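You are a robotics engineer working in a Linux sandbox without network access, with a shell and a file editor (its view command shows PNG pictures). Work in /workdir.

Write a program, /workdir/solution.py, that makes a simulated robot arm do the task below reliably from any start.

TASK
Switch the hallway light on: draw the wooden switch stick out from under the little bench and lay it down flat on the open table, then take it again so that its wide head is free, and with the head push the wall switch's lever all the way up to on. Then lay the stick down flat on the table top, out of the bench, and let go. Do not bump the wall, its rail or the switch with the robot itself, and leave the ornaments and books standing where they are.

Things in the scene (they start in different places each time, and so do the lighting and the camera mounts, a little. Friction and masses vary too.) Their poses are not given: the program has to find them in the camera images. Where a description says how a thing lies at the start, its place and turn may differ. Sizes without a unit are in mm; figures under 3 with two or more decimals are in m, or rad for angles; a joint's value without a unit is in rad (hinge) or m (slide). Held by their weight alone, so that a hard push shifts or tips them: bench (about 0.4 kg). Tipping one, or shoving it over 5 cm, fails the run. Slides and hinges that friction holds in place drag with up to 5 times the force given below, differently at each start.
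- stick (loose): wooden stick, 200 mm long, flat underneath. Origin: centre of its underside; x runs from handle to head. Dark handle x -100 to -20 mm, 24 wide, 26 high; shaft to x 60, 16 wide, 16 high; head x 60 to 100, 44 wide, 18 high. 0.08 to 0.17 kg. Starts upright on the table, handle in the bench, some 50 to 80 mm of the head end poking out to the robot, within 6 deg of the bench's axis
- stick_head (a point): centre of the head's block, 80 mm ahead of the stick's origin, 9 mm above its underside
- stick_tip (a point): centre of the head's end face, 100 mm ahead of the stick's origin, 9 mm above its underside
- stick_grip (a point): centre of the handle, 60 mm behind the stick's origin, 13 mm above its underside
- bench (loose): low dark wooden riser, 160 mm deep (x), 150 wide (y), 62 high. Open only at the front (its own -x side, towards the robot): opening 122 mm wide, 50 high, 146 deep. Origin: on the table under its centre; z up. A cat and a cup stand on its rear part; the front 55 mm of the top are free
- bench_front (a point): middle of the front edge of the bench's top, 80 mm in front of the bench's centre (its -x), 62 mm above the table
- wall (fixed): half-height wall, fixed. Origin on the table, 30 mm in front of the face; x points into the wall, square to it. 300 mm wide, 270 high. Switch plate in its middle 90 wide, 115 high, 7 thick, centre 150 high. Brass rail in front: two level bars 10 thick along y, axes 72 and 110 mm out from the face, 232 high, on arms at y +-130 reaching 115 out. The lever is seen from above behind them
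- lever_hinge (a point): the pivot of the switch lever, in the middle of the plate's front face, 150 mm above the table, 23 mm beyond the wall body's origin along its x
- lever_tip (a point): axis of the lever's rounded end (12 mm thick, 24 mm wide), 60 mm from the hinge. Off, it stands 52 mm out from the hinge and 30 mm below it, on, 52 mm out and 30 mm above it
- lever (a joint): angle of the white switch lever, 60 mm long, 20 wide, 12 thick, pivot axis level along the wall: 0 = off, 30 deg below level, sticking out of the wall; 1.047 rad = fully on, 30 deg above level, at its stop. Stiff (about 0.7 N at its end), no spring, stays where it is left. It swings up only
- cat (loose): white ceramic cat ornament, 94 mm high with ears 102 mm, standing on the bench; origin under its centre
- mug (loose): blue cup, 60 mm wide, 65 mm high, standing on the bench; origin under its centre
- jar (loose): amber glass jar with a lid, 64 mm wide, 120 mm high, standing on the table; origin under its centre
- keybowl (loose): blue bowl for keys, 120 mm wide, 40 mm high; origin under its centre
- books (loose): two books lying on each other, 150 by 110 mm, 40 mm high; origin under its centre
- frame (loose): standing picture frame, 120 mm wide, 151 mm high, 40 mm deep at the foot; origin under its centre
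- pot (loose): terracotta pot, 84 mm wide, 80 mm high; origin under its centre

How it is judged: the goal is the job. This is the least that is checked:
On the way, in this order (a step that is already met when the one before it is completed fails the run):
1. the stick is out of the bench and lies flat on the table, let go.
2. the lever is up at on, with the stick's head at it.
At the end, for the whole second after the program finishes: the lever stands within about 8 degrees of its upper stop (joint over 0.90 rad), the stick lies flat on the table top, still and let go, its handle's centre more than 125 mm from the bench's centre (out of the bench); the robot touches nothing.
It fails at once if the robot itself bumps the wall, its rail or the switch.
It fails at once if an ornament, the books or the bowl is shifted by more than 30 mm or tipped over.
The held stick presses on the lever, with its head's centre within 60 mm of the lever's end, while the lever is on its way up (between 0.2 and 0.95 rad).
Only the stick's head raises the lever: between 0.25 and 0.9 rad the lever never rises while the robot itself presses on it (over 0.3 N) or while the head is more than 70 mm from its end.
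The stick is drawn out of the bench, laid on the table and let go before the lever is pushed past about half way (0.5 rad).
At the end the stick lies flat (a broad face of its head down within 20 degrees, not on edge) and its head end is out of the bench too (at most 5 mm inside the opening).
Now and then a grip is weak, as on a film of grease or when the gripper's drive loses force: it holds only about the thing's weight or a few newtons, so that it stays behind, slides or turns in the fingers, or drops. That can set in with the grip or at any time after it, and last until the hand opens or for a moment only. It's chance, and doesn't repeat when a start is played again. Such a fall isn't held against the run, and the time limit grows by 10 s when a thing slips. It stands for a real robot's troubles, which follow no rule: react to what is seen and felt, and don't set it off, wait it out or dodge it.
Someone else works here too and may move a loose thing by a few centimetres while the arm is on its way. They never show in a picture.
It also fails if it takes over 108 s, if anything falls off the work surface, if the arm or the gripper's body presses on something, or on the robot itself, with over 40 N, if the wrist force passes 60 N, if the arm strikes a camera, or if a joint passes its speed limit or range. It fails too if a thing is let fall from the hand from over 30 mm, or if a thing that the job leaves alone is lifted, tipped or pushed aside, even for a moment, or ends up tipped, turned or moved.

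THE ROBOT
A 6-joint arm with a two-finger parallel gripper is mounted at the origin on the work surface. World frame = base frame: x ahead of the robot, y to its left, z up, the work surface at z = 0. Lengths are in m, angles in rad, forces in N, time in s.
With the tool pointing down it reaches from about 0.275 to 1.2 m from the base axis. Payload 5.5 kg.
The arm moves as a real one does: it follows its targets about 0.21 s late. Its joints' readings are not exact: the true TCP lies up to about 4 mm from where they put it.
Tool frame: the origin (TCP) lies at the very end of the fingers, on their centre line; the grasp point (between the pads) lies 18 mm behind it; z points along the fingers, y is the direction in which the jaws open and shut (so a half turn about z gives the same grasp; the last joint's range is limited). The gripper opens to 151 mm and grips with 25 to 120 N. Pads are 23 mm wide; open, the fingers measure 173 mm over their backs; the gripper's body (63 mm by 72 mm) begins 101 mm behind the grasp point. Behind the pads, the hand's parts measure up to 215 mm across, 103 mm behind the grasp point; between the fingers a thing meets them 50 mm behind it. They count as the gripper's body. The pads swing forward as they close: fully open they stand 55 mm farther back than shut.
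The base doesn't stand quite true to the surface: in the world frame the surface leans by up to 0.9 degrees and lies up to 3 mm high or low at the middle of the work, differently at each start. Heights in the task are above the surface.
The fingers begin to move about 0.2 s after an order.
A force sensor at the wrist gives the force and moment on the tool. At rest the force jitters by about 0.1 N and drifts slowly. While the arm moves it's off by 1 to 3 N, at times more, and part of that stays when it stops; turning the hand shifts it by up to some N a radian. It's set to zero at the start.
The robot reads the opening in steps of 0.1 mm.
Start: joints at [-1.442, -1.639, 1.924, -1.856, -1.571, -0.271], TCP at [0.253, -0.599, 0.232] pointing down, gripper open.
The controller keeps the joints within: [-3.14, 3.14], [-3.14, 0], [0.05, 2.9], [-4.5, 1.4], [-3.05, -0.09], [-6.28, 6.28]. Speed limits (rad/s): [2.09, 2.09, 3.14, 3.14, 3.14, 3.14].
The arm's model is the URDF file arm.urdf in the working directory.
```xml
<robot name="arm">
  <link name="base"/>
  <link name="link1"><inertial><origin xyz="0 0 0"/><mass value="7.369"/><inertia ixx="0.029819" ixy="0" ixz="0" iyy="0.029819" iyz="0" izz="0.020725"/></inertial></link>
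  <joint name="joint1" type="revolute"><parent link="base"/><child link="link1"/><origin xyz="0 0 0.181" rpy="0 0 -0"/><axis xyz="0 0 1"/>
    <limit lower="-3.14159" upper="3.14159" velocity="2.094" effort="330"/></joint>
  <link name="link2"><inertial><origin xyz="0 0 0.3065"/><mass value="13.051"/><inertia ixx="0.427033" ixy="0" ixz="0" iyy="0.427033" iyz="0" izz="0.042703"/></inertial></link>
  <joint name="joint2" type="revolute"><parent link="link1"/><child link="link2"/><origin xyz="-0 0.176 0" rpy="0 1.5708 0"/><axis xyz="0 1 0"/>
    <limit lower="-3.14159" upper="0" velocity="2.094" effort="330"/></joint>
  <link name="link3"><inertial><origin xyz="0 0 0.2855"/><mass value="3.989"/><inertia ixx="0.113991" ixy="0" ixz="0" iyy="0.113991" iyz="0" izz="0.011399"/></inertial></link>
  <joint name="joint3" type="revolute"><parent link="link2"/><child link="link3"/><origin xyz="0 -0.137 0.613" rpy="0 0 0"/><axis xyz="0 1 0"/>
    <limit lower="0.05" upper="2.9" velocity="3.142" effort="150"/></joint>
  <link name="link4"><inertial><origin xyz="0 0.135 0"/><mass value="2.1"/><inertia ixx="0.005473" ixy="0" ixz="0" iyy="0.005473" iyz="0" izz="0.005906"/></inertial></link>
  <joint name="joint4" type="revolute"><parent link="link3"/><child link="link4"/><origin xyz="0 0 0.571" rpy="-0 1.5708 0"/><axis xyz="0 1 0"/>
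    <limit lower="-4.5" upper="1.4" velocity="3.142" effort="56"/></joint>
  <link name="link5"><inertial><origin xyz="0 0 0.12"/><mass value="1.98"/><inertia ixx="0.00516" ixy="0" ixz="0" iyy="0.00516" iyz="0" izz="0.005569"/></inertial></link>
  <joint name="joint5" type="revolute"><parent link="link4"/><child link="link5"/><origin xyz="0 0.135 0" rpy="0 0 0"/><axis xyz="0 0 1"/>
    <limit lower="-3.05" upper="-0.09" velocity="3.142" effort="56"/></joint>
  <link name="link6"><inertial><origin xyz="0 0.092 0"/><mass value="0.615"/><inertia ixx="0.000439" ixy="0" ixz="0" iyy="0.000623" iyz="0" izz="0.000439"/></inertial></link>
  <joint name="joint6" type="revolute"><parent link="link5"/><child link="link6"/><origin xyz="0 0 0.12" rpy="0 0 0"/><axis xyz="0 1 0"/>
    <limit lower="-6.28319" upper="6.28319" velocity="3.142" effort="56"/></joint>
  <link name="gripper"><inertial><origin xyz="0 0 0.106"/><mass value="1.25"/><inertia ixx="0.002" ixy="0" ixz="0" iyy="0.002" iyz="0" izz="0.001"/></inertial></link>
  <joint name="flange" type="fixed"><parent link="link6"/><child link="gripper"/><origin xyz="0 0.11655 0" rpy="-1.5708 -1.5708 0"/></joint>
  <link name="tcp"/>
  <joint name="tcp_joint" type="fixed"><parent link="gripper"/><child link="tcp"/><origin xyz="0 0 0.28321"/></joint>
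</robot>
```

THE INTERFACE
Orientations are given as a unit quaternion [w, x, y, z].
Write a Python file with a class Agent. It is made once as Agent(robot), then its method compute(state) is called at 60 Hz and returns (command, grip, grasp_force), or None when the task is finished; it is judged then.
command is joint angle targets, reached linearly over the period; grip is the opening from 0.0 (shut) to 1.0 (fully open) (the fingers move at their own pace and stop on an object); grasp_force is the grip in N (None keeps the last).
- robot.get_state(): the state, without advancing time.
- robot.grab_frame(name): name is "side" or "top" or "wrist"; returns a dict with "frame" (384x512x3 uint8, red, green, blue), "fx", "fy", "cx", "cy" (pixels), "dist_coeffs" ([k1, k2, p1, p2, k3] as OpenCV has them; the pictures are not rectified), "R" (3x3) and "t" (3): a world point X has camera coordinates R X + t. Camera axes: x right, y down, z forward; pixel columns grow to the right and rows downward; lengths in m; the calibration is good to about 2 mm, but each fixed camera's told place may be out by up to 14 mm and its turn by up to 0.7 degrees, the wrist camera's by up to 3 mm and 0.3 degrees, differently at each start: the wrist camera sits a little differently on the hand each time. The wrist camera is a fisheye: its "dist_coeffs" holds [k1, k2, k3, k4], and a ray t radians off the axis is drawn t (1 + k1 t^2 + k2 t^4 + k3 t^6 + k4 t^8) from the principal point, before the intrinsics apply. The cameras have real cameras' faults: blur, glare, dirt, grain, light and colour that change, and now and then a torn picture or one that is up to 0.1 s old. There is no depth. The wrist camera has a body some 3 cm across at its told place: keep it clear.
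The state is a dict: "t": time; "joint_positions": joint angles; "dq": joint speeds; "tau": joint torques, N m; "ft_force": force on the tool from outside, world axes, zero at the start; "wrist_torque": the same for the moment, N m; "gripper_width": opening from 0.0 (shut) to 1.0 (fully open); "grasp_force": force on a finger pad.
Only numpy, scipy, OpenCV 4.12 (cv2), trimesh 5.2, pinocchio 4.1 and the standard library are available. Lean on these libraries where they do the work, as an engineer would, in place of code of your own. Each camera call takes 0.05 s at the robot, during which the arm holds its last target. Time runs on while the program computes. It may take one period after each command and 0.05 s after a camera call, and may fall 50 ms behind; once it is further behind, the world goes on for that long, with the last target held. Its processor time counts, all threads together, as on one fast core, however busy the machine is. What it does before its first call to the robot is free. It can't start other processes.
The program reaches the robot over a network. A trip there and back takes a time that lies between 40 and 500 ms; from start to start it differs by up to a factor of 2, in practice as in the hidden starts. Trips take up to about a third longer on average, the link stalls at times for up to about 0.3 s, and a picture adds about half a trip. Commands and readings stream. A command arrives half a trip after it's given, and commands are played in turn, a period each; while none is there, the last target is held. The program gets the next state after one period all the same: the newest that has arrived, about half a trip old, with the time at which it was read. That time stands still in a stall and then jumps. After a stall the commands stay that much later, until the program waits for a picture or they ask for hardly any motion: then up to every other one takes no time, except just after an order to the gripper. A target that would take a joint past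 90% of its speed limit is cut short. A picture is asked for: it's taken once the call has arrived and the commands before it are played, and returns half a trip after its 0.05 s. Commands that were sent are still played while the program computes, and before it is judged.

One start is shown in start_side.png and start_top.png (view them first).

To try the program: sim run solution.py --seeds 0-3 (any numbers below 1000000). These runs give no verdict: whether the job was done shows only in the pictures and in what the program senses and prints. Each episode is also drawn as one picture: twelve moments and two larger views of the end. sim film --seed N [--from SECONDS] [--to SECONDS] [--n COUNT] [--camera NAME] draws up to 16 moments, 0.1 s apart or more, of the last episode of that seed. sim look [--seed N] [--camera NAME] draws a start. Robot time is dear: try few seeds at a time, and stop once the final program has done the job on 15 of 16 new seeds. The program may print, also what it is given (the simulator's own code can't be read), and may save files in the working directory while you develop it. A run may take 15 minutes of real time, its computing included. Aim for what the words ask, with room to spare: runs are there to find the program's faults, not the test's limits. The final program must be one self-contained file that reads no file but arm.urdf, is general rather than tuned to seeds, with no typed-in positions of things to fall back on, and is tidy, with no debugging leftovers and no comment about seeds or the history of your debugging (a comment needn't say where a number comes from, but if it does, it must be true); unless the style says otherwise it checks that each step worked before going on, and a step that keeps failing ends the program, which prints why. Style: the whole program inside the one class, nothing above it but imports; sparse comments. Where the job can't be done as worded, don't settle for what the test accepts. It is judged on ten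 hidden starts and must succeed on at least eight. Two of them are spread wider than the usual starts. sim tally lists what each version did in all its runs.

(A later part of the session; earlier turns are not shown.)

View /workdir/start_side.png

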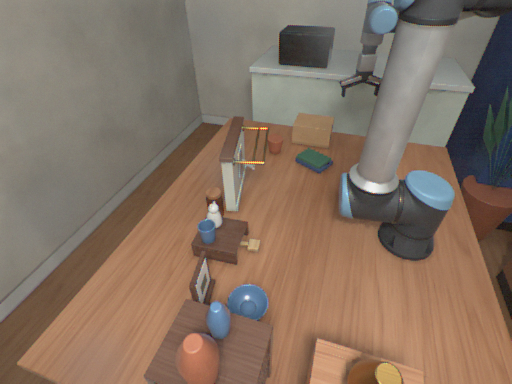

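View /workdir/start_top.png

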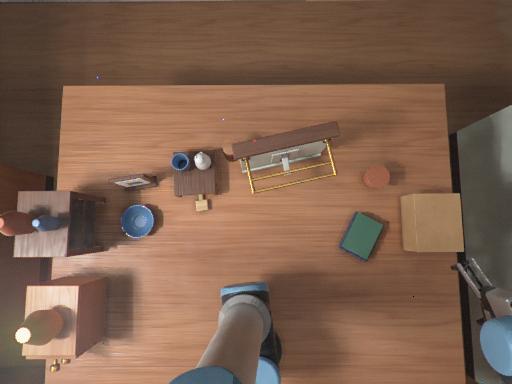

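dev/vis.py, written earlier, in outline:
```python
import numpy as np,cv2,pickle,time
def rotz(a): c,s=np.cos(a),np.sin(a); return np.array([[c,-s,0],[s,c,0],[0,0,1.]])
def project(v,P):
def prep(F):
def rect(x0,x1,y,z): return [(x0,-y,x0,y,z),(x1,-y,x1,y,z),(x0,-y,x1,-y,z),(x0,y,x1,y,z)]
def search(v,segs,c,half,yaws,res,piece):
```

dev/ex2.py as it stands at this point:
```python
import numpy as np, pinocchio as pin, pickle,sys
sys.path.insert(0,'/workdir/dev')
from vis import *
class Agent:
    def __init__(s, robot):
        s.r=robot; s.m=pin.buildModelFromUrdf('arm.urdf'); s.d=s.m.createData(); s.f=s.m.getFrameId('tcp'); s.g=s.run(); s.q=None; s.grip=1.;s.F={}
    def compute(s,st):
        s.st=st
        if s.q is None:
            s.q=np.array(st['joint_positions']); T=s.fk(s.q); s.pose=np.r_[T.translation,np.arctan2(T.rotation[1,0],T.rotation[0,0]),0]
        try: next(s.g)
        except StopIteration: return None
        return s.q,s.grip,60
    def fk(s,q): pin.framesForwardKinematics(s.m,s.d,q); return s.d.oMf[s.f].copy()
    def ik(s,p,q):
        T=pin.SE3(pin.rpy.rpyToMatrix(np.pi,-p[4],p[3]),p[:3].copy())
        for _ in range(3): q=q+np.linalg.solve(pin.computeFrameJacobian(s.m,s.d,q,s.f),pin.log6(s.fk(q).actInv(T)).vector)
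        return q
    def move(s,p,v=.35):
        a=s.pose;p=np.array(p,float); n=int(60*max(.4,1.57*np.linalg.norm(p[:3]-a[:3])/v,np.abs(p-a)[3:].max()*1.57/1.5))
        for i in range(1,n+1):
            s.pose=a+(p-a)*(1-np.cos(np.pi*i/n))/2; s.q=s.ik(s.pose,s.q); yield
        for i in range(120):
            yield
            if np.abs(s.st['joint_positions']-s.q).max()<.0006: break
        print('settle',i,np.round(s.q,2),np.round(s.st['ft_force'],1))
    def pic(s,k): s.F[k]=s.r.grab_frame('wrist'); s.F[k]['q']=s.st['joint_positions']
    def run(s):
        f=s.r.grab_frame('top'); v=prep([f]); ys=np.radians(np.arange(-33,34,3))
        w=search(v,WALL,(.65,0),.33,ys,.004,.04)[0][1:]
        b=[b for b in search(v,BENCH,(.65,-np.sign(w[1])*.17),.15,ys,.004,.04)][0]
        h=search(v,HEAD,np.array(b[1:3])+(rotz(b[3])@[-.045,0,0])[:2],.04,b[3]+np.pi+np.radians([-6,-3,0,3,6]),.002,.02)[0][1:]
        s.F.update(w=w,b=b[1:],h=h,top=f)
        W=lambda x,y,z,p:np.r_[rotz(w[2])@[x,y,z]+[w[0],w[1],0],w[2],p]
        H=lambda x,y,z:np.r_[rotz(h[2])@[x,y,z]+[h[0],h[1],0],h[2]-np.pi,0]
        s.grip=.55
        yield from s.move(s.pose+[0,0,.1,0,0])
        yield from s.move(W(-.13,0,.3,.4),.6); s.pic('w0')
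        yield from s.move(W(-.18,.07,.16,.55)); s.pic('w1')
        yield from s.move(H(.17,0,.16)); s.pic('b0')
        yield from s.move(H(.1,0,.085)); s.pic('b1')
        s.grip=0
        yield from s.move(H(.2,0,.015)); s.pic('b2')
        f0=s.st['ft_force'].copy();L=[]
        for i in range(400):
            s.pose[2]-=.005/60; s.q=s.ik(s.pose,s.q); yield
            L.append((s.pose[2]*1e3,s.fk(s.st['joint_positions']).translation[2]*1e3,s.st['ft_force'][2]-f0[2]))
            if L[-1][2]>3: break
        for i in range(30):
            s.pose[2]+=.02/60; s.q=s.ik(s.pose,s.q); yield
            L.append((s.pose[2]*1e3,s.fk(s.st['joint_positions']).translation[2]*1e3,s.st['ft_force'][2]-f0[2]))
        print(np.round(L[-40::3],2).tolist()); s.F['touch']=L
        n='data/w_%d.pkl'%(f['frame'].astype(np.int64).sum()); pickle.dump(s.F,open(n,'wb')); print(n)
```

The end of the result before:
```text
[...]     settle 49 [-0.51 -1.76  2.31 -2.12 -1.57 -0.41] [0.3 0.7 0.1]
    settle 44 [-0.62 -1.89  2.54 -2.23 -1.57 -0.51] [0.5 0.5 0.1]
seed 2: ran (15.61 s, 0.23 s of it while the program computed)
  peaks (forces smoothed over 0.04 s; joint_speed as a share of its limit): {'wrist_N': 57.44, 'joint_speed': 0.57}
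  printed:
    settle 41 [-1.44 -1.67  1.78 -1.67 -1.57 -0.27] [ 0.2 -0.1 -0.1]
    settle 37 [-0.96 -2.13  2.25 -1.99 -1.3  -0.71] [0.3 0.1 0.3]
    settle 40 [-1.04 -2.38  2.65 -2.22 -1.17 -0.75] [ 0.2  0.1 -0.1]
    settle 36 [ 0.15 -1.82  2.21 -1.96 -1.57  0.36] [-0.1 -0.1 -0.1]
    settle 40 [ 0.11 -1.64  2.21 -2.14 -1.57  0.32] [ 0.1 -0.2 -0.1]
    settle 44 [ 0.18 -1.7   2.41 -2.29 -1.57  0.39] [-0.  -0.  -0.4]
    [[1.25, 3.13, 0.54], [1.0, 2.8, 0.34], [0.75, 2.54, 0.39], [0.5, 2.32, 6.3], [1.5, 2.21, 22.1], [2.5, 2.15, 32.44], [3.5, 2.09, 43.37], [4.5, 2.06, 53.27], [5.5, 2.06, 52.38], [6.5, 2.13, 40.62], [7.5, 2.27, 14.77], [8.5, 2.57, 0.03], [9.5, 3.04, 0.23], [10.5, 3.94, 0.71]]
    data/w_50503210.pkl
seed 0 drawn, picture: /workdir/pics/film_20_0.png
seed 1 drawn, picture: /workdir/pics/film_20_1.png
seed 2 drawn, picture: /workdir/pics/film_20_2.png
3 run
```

```bash
cd /workdir; python3 - <<'E'
import re
s=open('dev/ex2.py').read()
a=s.index("        f0=s.st"); b=s.index("        n='data/w_")
s=s[:a]+s[b:]
s=s.replace("yield from s.move(H(.2,0,.015)); s.pic('b2')","yield from s.move(H(.14,0,.06)); s.pic('b2')").replace("        print('settle'","        #print('settle'").replace('<.0006','<.001')
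open('dev/ex2.py','w').write(s)
E
sim run dev/ex2.py --seeds 0-1 | grep -E "seed|data";sim run dev/ex2.py --seeds 5-6 | grep -E "seed|data"; sim run dev/ex2.py --seeds 11 | grep -E "seed|data"
python3 - <<'E'
import pickle,glob,cv2,numpy as np,os
R=[]
for n in sorted(glob.glob('data/w_*'),key=os.path.getmtime):
    F=pickle.load(open(n,'rb')); R.append(np.hstack([F[k]['frame'][...,::-1] for k in ['w0','w1','b0','b1']]))
cv2.imwrite('m.png',np.vstack(R[:3]));cv2.imwrite('m2.png',np.vstack(R[3:]))
E
```

View /workdir/m.png

View /workdir/m2.png

```text
seed 0: ran (11.86 s, 0.25 s of it while the program computed)
    data/w_65791875.pkl
seed 1: ran (13.5 s, 0.23 s of it while the program computed)
    data/w_65419672.pkl
seed 0 drawn, picture: /workdir/pics/film_22_0.png
seed 1 drawn, picture: /workdir/pics/film_22_1.png
seed 5: ran (13.88 s, 0.24 s of it while the program computed)
    data/w_70324598.pkl
seed 6: ran (12.21 s, 0.23 s of it while the program computed)
    data/w_57428628.pkl
seed 5 drawn, picture: /workdir/pics/film_24_5.png
seed 6 drawn, picture: /workdir/pics/film_24_6.png
seed 11: ran (12.82 s, 0.26 s of it while the program computed)
    data/w_92883215.pkl
seed 11 drawn, picture: /workdir/pics/film_25_11.png
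```

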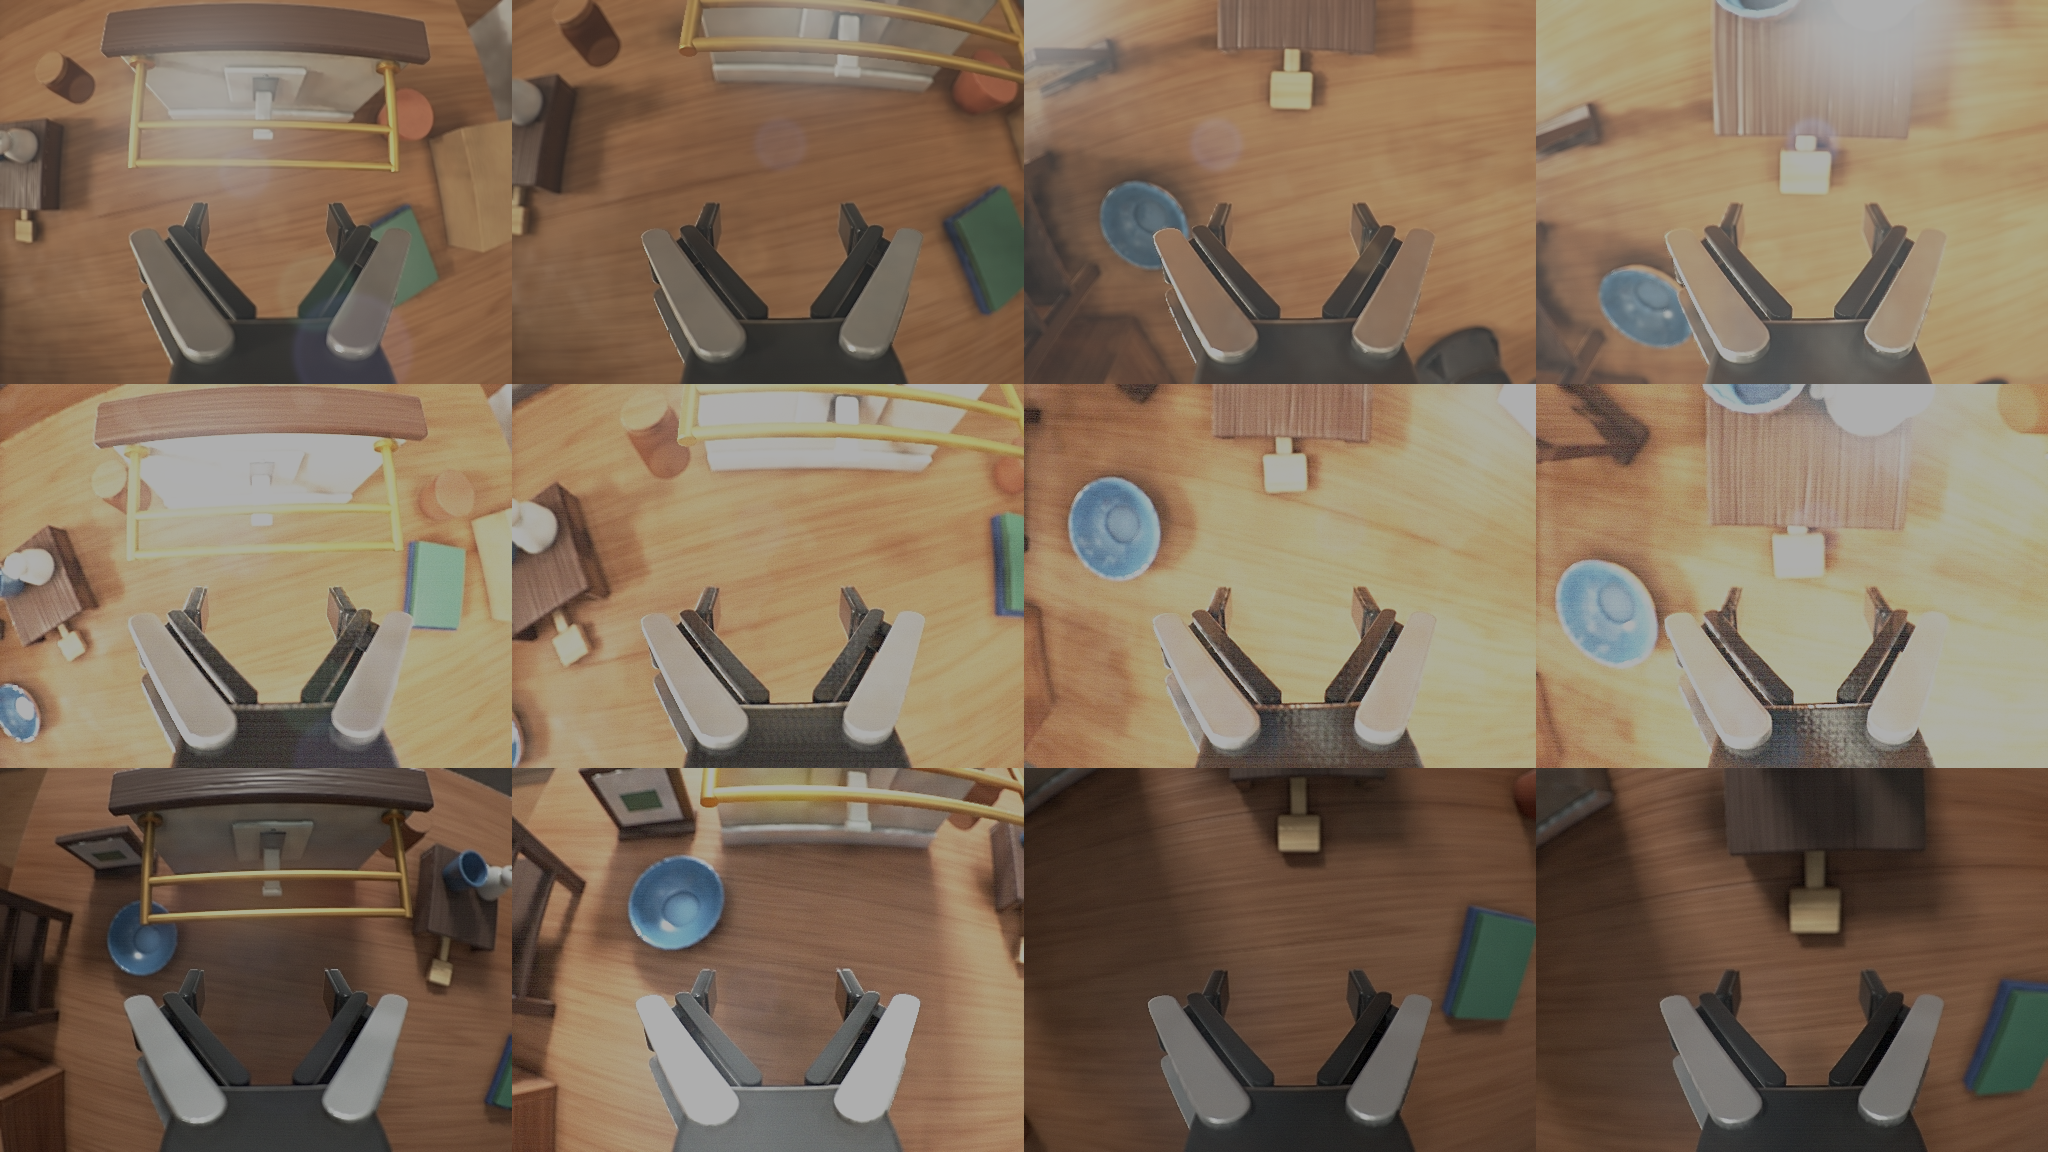

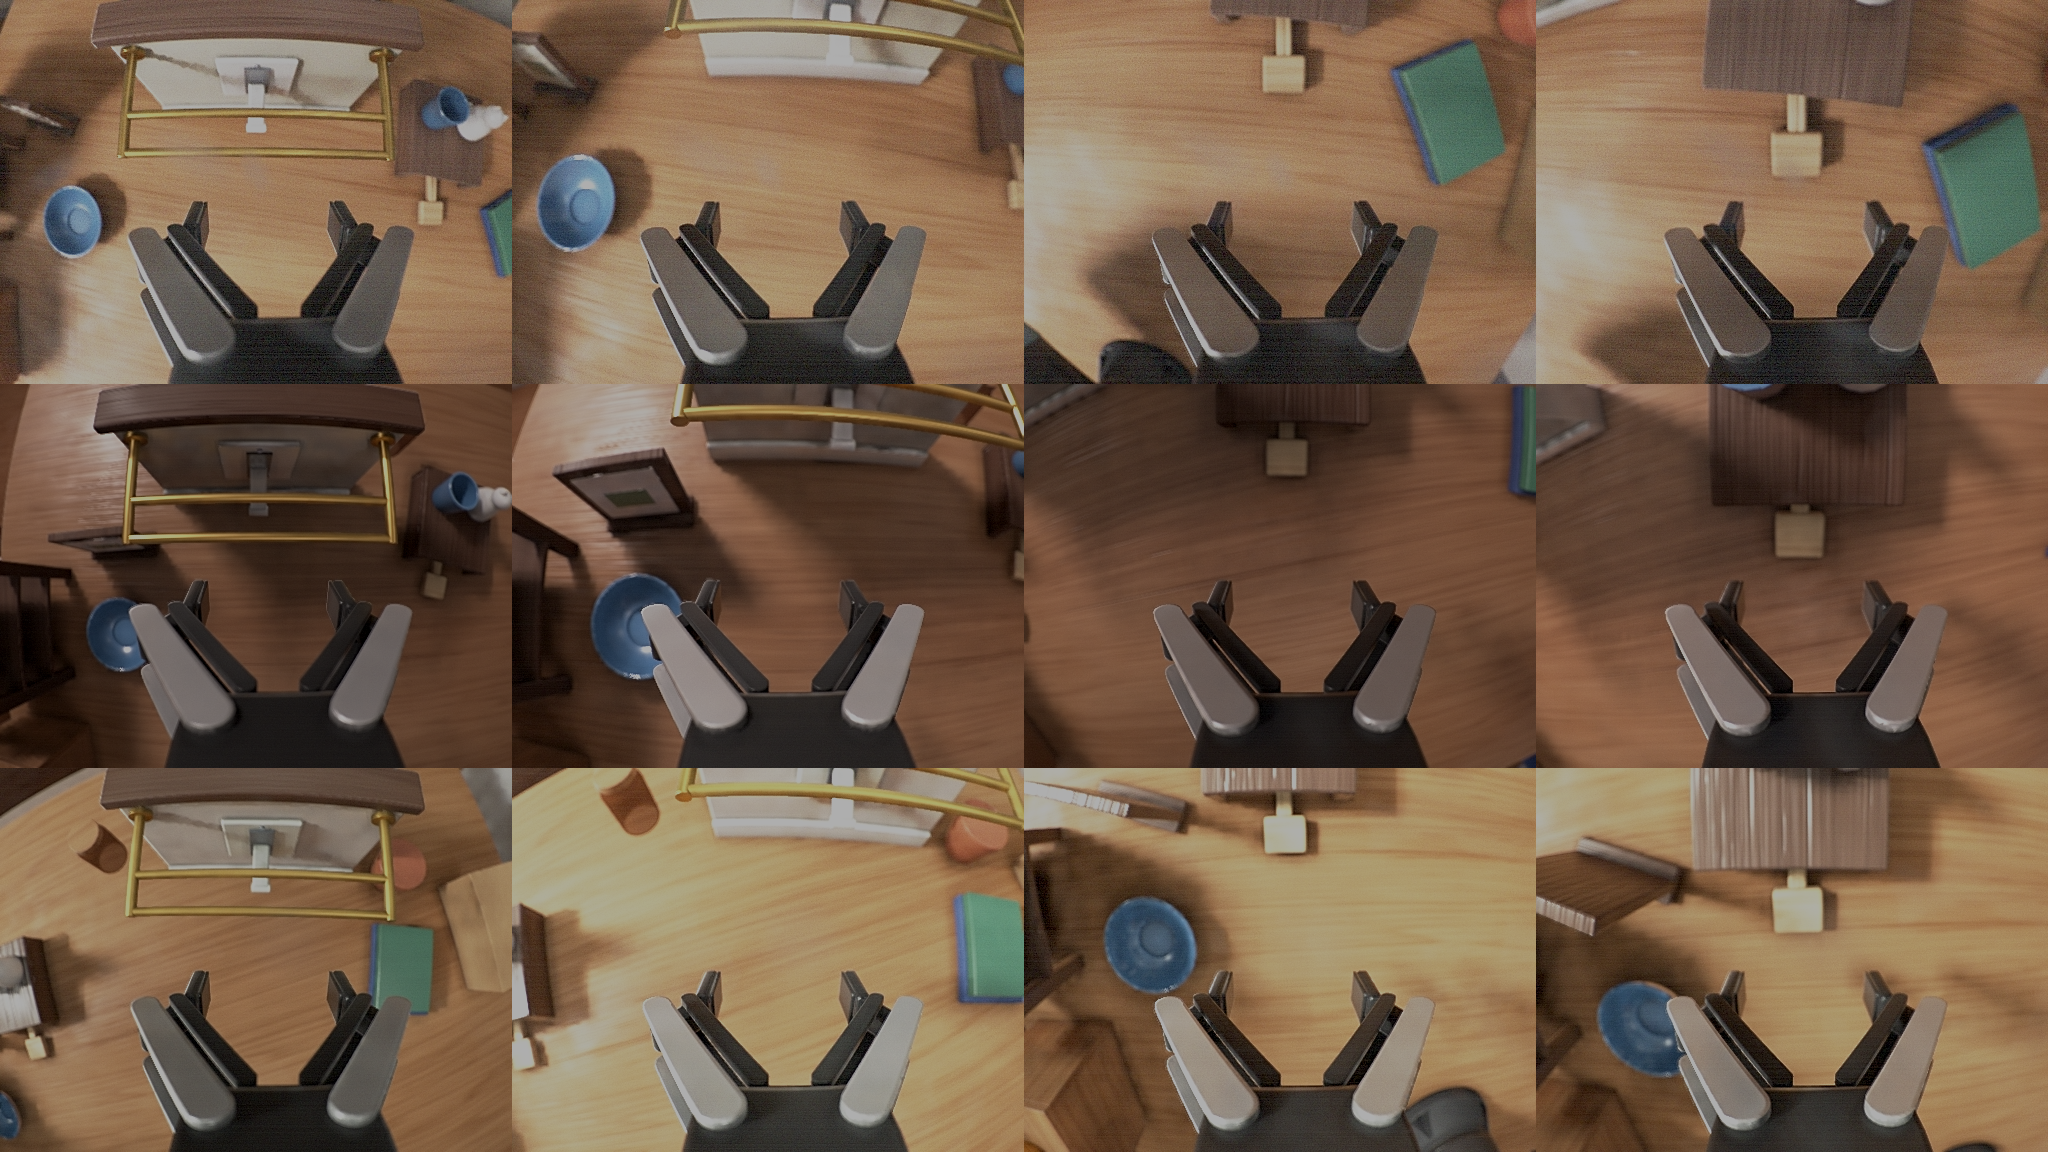

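```bash
cd /workdir; cat > dev/c1.py <<'E'
import pickle,glob,os,sys; sys.path.insert(0,'dev')
from vis import *
import pinocchio as pin
np.set_printoptions(precision=2,suppress=True,linewidth=150)
m=pin.buildModelFromUrdf('arm.urdf');d=m.createData();fid=m.getFrameId('tcp')
R=[];Q=[]
for n in sorted(glob.glob('data/w_*'),key=os.path.getmtime):
    F=pickle.load(open(n,'rb'))
    for k in ['w0','b1']:
        f=F[k];pin.framesForwardKinematics(m,d,f['q']);T=d.oMf[fid].homogeneous
        print(n,k,1e3*T[:3,:3].T@(-f['R'].T@f['t']-T[:3,3]),np.degrees(pin.rpy.matrixToRpy(T[:3,:3].T@f['R'].T)),f['fx'],f['cx'],f['dist_coeffs'][0])
    R.append(cv2.resize(F['b1']['frame'][60:260,150:400,::-1],None,fx=2.6,fy=2.6,interpolation=cv2.INTER_CUBIC))
    Q.append(cv2.resize(F['w0']['frame'][0:200,150:400,::-1],None,fx=2.6,fy=2.6,interpolation=cv2.INTER_CUBIC))
cv2.imwrite('m.png',np.vstack([np.hstack(R[:3]),np.hstack(R[3:]),np.hstack(Q[3:])]))
E
python3 dev/c1.py
```

View /workdir/m.png

```text
data/w_50503210.pkl w0 [  98.71  -10.12 -223.46] [-20.95   0.01  90.04] 335.44000000000005 255.5 -0.012
data/w_50503210.pkl b1 [  98.83   -9.81 -223.34] [-20.96   0.02  90.08] 335.44000000000005 255.5 -0.012
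data/w_65791875.pkl w0 [  98.69  -10.22 -223.43] [-20.95   0.01  90.04] 335.44000000000005 255.5 -0.012
data/w_65791875.pkl b1 [  98.92   -9.82 -223.22] [-20.96   0.02  90.08] 335.44000000000005 255.5 -0.012
data/w_65419672.pkl w0 [  98.79  -10.16 -223.44] [-20.95   0.01  90.05] 335.44000000000005 255.5 -0.012
data/w_65419672.pkl b1 [  98.95   -9.82 -223.25] [-20.96   0.02  90.08] 335.44000000000005 255.5 -0.012
data/w_57428628.pkl w0 [  98.77  -10.06 -223.43] [-20.96   0.01  90.05] 335.44000000000005 255.5 -0.012
data/w_57428628.pkl b1 [  98.9    -9.82 -223.27] [-20.96   0.02  90.08] 335.44000000000005 255.5 -0.012
data/w_70324598.pkl w0 [  98.74  -10.2  -223.42] [-20.95   0.01  90.05] 335.44000000000005 255.5 -0.012
data/w_70324598.pkl b1 [  98.92   -9.83 -223.25] [-20.96   0.02  90.08] 335.44000000000005 255.5 -0.012
data/w_92883215.pkl w0 [  98.68  -10.19 -223.48] [-20.94   0.01  90.04] 335.44000000000005 255.5 -0.012
data/w_92883215.pkl b1 [  98.97   -9.81 -223.23] [-20.96   0.02  90.08] 335.44000000000005 255.5 -0.012
```

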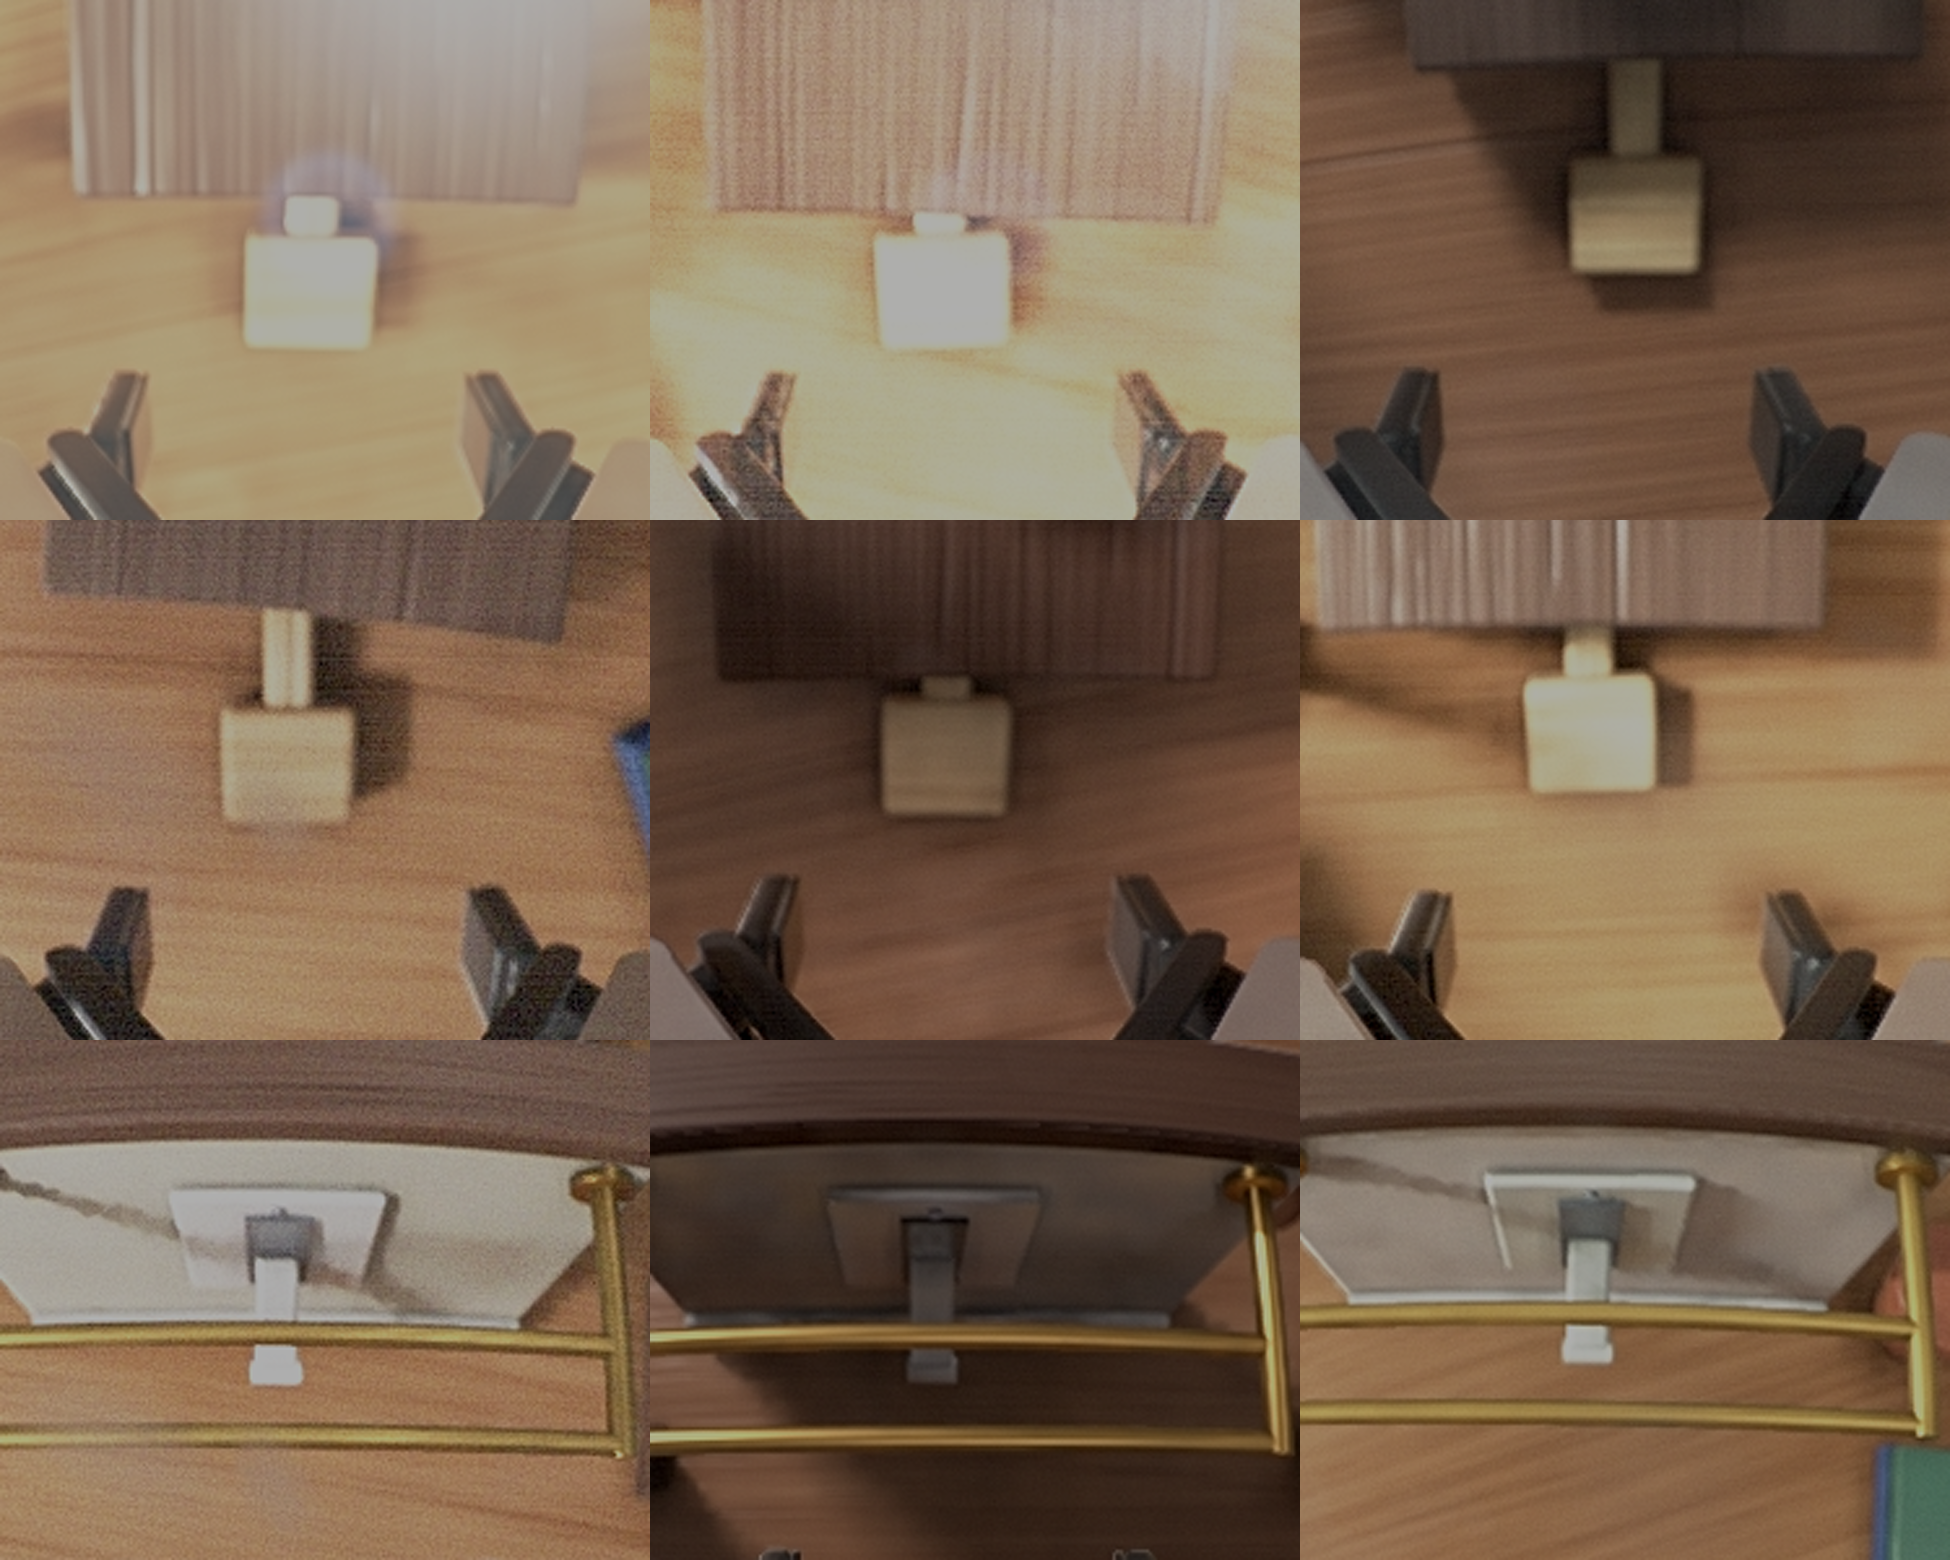

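```bash
cd /workdir; cat > dev/fit.py <<'E'
import pickle,glob,os,sys; sys.path.insert(0,'dev')
from vis import *
from scipy.optimize import least_squares
np.set_printoptions(precision=1,suppress=True,linewidth=170)
def pieces(segs,piece):
    out=[]
    for a,b,r in segs:
        a,b=np.array(a),np.array(b);n=max(1,round(np.linalg.norm(b-a)/piece)); P=np.linspace(a,b,n+1)
        out+=[(p,q,r) for p,q in zip(P,P[1:])]
    return np.array([o[0] for o in out]),np.array([o[1] for o in out]),np.array([o[2] for o in out])
def place(p,P): return P@rotz(p[3]).T+p[:3]
def fit(views,segs,p,sig,ranges=(7,4,2.5,2)):
    A,B,r=pieces(segs,.01);p0=np.array(p,float);p=p0.copy()
    for rg in ranges:
        obs=[]
        for v in views:
            c=(-v['R'].T@v['t']-p[:3])@rotz(p[3]); n=np.cross(B-A,A-c); n*=(r/np.linalg.norm(n,axis=1))[:,None]
            a,b=project(v,place(p,A+n)),project(v,place(p,B+n)); t=b-a; N=t[:,::-1]*[1,-1]/np.linalg.norm(t,axis=1)[:,None]
            o=np.arange(-rg-1,rg+1.1,.5); m=(a+b)/2
            G=a[:,None,None]+t[:,None,None]*np.linspace(.1,.9,7)[:,None,None]+N[:,None,None]*o[:,None]
            S=cv2.remap(v['log'],G.reshape(-1,len(o),2).astype('f'),None,cv2.INTER_LINEAR,borderMode=cv2.BORDER_REPLICATE).reshape(len(A),7,len(o),3).mean(1)
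            E=np.linalg.norm(S[:,2:]-S[:,:-2],axis=-1); o=o[1:-1]
            pk=(E[:,1:-1]>=E[:,2:])&(E[:,1:-1]>E[:,:-2])
            k=(pk*E[:,1:-1]*np.exp(-.5*(o[1:-1]/rg)**2)).argmax(1)+1; i=np.arange(len(A))
            e0,e1,e2=E[i,k-1],E[i,k],E[i,k+1]; d=o[k]+.25*(e0-e2)/np.minimum(e0-2*e1+e2,-1e-9)
            ok=pk.any(1)&(m[:,0]>5)&(m[:,0]<506)&(m[:,1]>5)&(m[:,1]<195)
            obs.append((v,((A+B)/2+n)[ok],(m+N*d[:,None])[ok],N[ok],(e1/(e1+.03))[ok]))
        def res(p): return np.concatenate([w*((project(v,place(p,P))-U)*N).sum(1) for v,P,U,N,w in obs])
        p=least_squares(lambda p:np.r_[res(p),(p-p0)/sig*.3],p,loss='cauchy',f_scale=rg/5,x_scale=.01,max_nfev=12).x
    for v,P,U,N,w in obs: v.setdefault('dbg',[]).append((project(v,place(p,P)),U))
    return p,np.median(np.abs(res(p)))
e3=lambda S:[((a,b,z),(c,d,z),0) for a,b,c,d,z in S]
RAIL=[((x,-.12,.232),(x,.12,.232),r) for x in(-.08,-.042) for r in(-.005,.005)]+[((-.07,y,.232),(.01,y,.232),r) for y in(-.13,.13) for r in(-.005,.005)]
if __name__=='__main__':
  out=[]
  for n in sorted(glob.glob('data/w_*'),key=os.path.getmtime):
    F=pickle.load(open(n,'rb')); V={k:prep([F[k]]) for k in ['w0','w1','b0','b1','b2']};print(n)
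    sg=np.array([.02,.02,.02,.1]);u=[1e3,1e3,1e3,57.3]
    s=search(V['w0'],WALL,F['w'],.04,F['w'][2]+np.radians(np.arange(-4,5,1)),.002,.03)[0]; w=[s[1],s[2],0,s[3]]; print('top',np.array(F['w'])*u[1:],s[0])
    for ks in (['w0'],['w1'],['w0','w1']):
        t=time.time();p,r=fit([V[k] for k in ks],RAIL,w,sg);print(' wall',ks,p*u,round(r,2),round(time.time()-t,3))
    s=search(V['b1'],BENCH,F['b'],.05,F['b'][2]+np.radians(np.arange(-6,7,1.5)),.002,.03)[0]; b=[s[1],s[2],0,s[3]]; print('top',np.array(F['b'])*u[1:],s[0])
    for ks in (['b0'],['b1'],['b2'],['b0','b1','b2']):
        p,r=fit([V[k] for k in ks],e3([(-.08,-.075,-.08,.075,.062),(-.08,-.075,0,-.075,.062),(-.08,.075,0,.075,.062)]),b,sg);print(' bench',ks,p*u,round(r,2))
    s=search(V['b1'],HEAD,F['h'],.05,F['h'][2]+np.radians(np.arange(-9,10,3)),.0015,.015)[0]; b=[s[1],s[2],0,s[3]]; print('top',np.array(F['h'])*u[1:],s[0])
    for ks in (['b0'],['b1'],['b2'],['b0','b1','b2']):
        p,r=fit([V[k] for k in ks],e3(HEAD),b,sg,(4,2.5,2));print(' head',ks,np.r_[place(p,np.array([.08,0,0])),p[3]]*u,round(r,2))
    row=[]
    for k in ['w0','b1']:
        im=cv2.resize(V[k]['frame'][:200],None,fx=2,fy=2,interpolation=cv2.INTER_CUBIC)
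        for P,U in V[k]['dbg'][1::2]:
            for q,c in((P,(0,255,0)),(U,(255,0,255))):
                for x in q: cv2.circle(im,tuple(((x+.5)*2).astype(int)),1,c,-1)
        row.append(im[:,150:900,::-1])
    out.append(np.hstack(row))
  cv2.imwrite('m.png',np.vstack(out[:5]))
E
python3 dev/fit.py
```

View /workdir/m.png

```text
data/w_50503210.pkl
top [ 625.8 -248.4  -12. ] 0.49915704
 wall ['w0'] [ 610.3 -244.5   -2.5  -12.9] 0.19 0.023
 wall ['w1'] [ 608.  -245.6   -1.2  -13.1] 0.39 0.019
 wall ['w0', 'w1'] [ 610.5 -245.    -3.9  -13. ] 0.23 0.02
top [672.3 198.  -12. ] 0.35532403
 bench ['b0'] [658.3 198.8  -5.4 -14.4] 0.3
 bench ['b1'] [657.6 200.9  -2.4 -12.2] 0.16
 bench ['b2'] [657.7 197.7   0.  -15. ] nan
 bench ['b0', 'b1', 'b2'] [657.6 200.9  -3.  -12.3] 0.19
top [631.5 212.8 168. ] 0.6560064
 head ['b0'] [539.6 230.1   8.5 166.5] 0.22
 head ['b1'] [542.  230.1   9.6 167.3] 0.14
 head ['b2'] [539.1 230.3   4.8 166.5] 0.15
 head ['b0', 'b1', 'b2'] [539.3 230.1   3.5 166.3] 0.3
data/w_65791875.pkl
top [ 659.1 -151.5  -15. ] 0.4701776
 wall ['w0'] [ 652.1 -145.7    3.6  -12.8] 0.19 0.015
 wall ['w1'] [ 648.9 -148.5    2.8  -13.5] 0.25 0.015
 wall ['w0', 'w1'] [ 649.9 -145.7    2.4  -13.5] 0.4 0.027
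top [649.8 247.7  12. ] 0.35509267
 bench ['b0'] [636.7 249.3  -4.   12.3] 0.31
 bench ['b1'] [634.9 253.3   0.7  13.7] 0.22
 bench ['b2'] [634.3 252.1 -10.4  13.6] 0.19
 bench ['b0', 'b1', 'b2'] [634.6 250.8  -4.4  13.9] 0.3
top [611. 250. 195.] 0.6325473
 head ['b0'] [521.6 230.2  19.9 198.2] 0.1
 head ['b1'] [525.2 231.   18.3 197.6] 0.18
 head ['b2'] [523.  230.2  15.3 197.6] 0.22
 head ['b0', 'b1', 'b2'] [522.4 230.3  13.4 198.3] 0.44
data/w_65419672.pkl
top [621.6 230.4   9. ] 0.48963282
 wall ['w0'] [630.9 222.7  -0.8  10.8] 0.2 0.016
 wall ['w1'] [629.9 222.5   2.1  10.7] 0.21 0.013
 wall ['w0', 'w1'] [630.4 222.9   1.3  10.8] 0.19 0.02
top [ 665.1 -110.7   -3. ] 0.4601996
 bench ['b0'] [ 679.6 -124.    -0.1   -3. ] 0.24
 bench ['b1'] [ 679.7 -120.4   -1.6   -3. ] 0.21
 bench ['b2'] [ 679.9 -120.8   -1.5   -3.2] 0.17
 bench ['b0', 'b1', 'b2'] [ 679.9 -120.6   -1.5   -3.2] 0.22
top [611.1 -99.4 174. ] 0.7179695
 head ['b0'] [ 543.7 -102.4    7.9  174.6] 0.13
 head ['b1'] [ 545.8 -102.6    8.1  173.9] 0.24
 head ['b2'] [ 544.8 -102.7    5.8  174.2] 0.18
 head ['b0', 'b1', 'b2'] [ 544.5 -102.7    4.5  174.7] 0.43
data/w_57428628.pkl
top [624.  113.3   9. ] 0.45098948
 wall ['w0'] [624.  122.5   2.8   8.4] 0.27 0.013
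 wall ['w1'] [628.2 118.    0.6   8.3] 0.28 0.014
 wall ['w0', 'w1'] [623.6 122.8   5.    8.4] 0.32 0.021
top [ 658. -206.    0.] 0.4199304
 bench ['b0'] [ 664.6 -197.9   -5.5    0.8] 0.22
 bench ['b1'] [ 663.4 -198.9   -4.7    0.2] 0.17
 bench ['b2'] [ 664.3 -198.6   -2.9    0.4] 0.24
 bench ['b0', 'b1', 'b2'] [ 664.  -198.4   -2.9    0.5] 0.41
top [ 604.2 -198.9  186. ] 0.70205194
 head ['b0'] [ 527.9 -201.    13.1  185.7] 0.18
 head ['b1'] [ 529.4 -200.8    8.1  186. ] 0.12
 head ['b2'] [ 528.8 -201.1    9.1  186.1] 0.24
 head ['b0', 'b1', 'b2'] [ 528.6 -201.     8.2  186.1] 0.29
data/w_70324598.pkl
top [646. 224.   0.] 0.48478994
 wall ['w0'] [648.4 227.2  -0.6   1. ] 0.58 0.017
 wall ['w1'] [648.3 224.4   0.7  -0.2] 0.17 0.013
 wall ['w0', 'w1'] [649.5 229.7  -0.5  -0.1] 0.44 0.024
top [ 609.1 -112.2  -12. ] 0.38861567
 bench ['b0'] [ 636.1 -101.9  -14.2  -13.5] 0.41
 bench ['b1'] [ 629.6 -105.4   -1.7  -16.7] 0.33
 bench ['b2'] [ 631.1 -103.    -9.2  -15.6] 0.27
 bench ['b0', 'b1', 'b2'] [ 631.1 -102.5   -9.2  -15.6] 0.46
top [ 594.2 -100.9  168. ] 0.6631275
 head ['b0'] [520.6 -83.    0.1 167.4] 0.19
 head ['b1'] [521.4 -82.4  -1.3 166.9] 0.1
 head ['b2'] [521.4 -82.7  -0.1 167.3] 0.19
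 head ['b0', 'b1', 'b2'] [521.  -82.6  -2.1 167.2] 0.39
data/w_92883215.pkl
top [ 626.4 -227.9  -18. ] 0.4766131
 wall ['w0'] [ 638.3 -227.8   -4.7  -18.9] 0.18 0.016
 wall ['w1'] [ 636.9 -231.1   -2.6  -18.6] 0.36 0.013
 wall ['w0', 'w1'] [ 637.8 -228.2   -2.8  -18.9] 0.3 0.026
top [603.1 268.6  -3. ] 0.4078161
 bench ['b0'] [618.  271.7  -6.7  -2.7] 0.2
 bench ['b1'] [617.4 271.5  -7.4  -3.1] 0.23
 bench ['b2'] [616.7 272.2  -4.1  -4.2] 0.17
 bench ['b0', 'b1', 'b2'] [618.3 271.5  -7.4  -2.8] 0.23
top [561.7 262.7 177. ] 0.6939587
 head ['b0'] [494.3 270.6  11.7 178.9] 0.21
 head ['b1'] [496.7 270.7   2.  179. ] 0.16
 head ['b2'] [495.2 270.9  -0.6 179.5] 0.22
 head ['b0', 'b1', 'b2'] [495.4 270.7  -0.4 179. ] 0.39
numpy/_core/fromnumeric.py:3860: RuntimeWarning: Mean of empty slice.
  return _methods._mean(a, axis=axis, dtype=dtype,
numpy/_core/_methods.py:144: RuntimeWarning: invalid value encountered in scalar divide
  ret = ret.dtype.type(ret / rcount)
```

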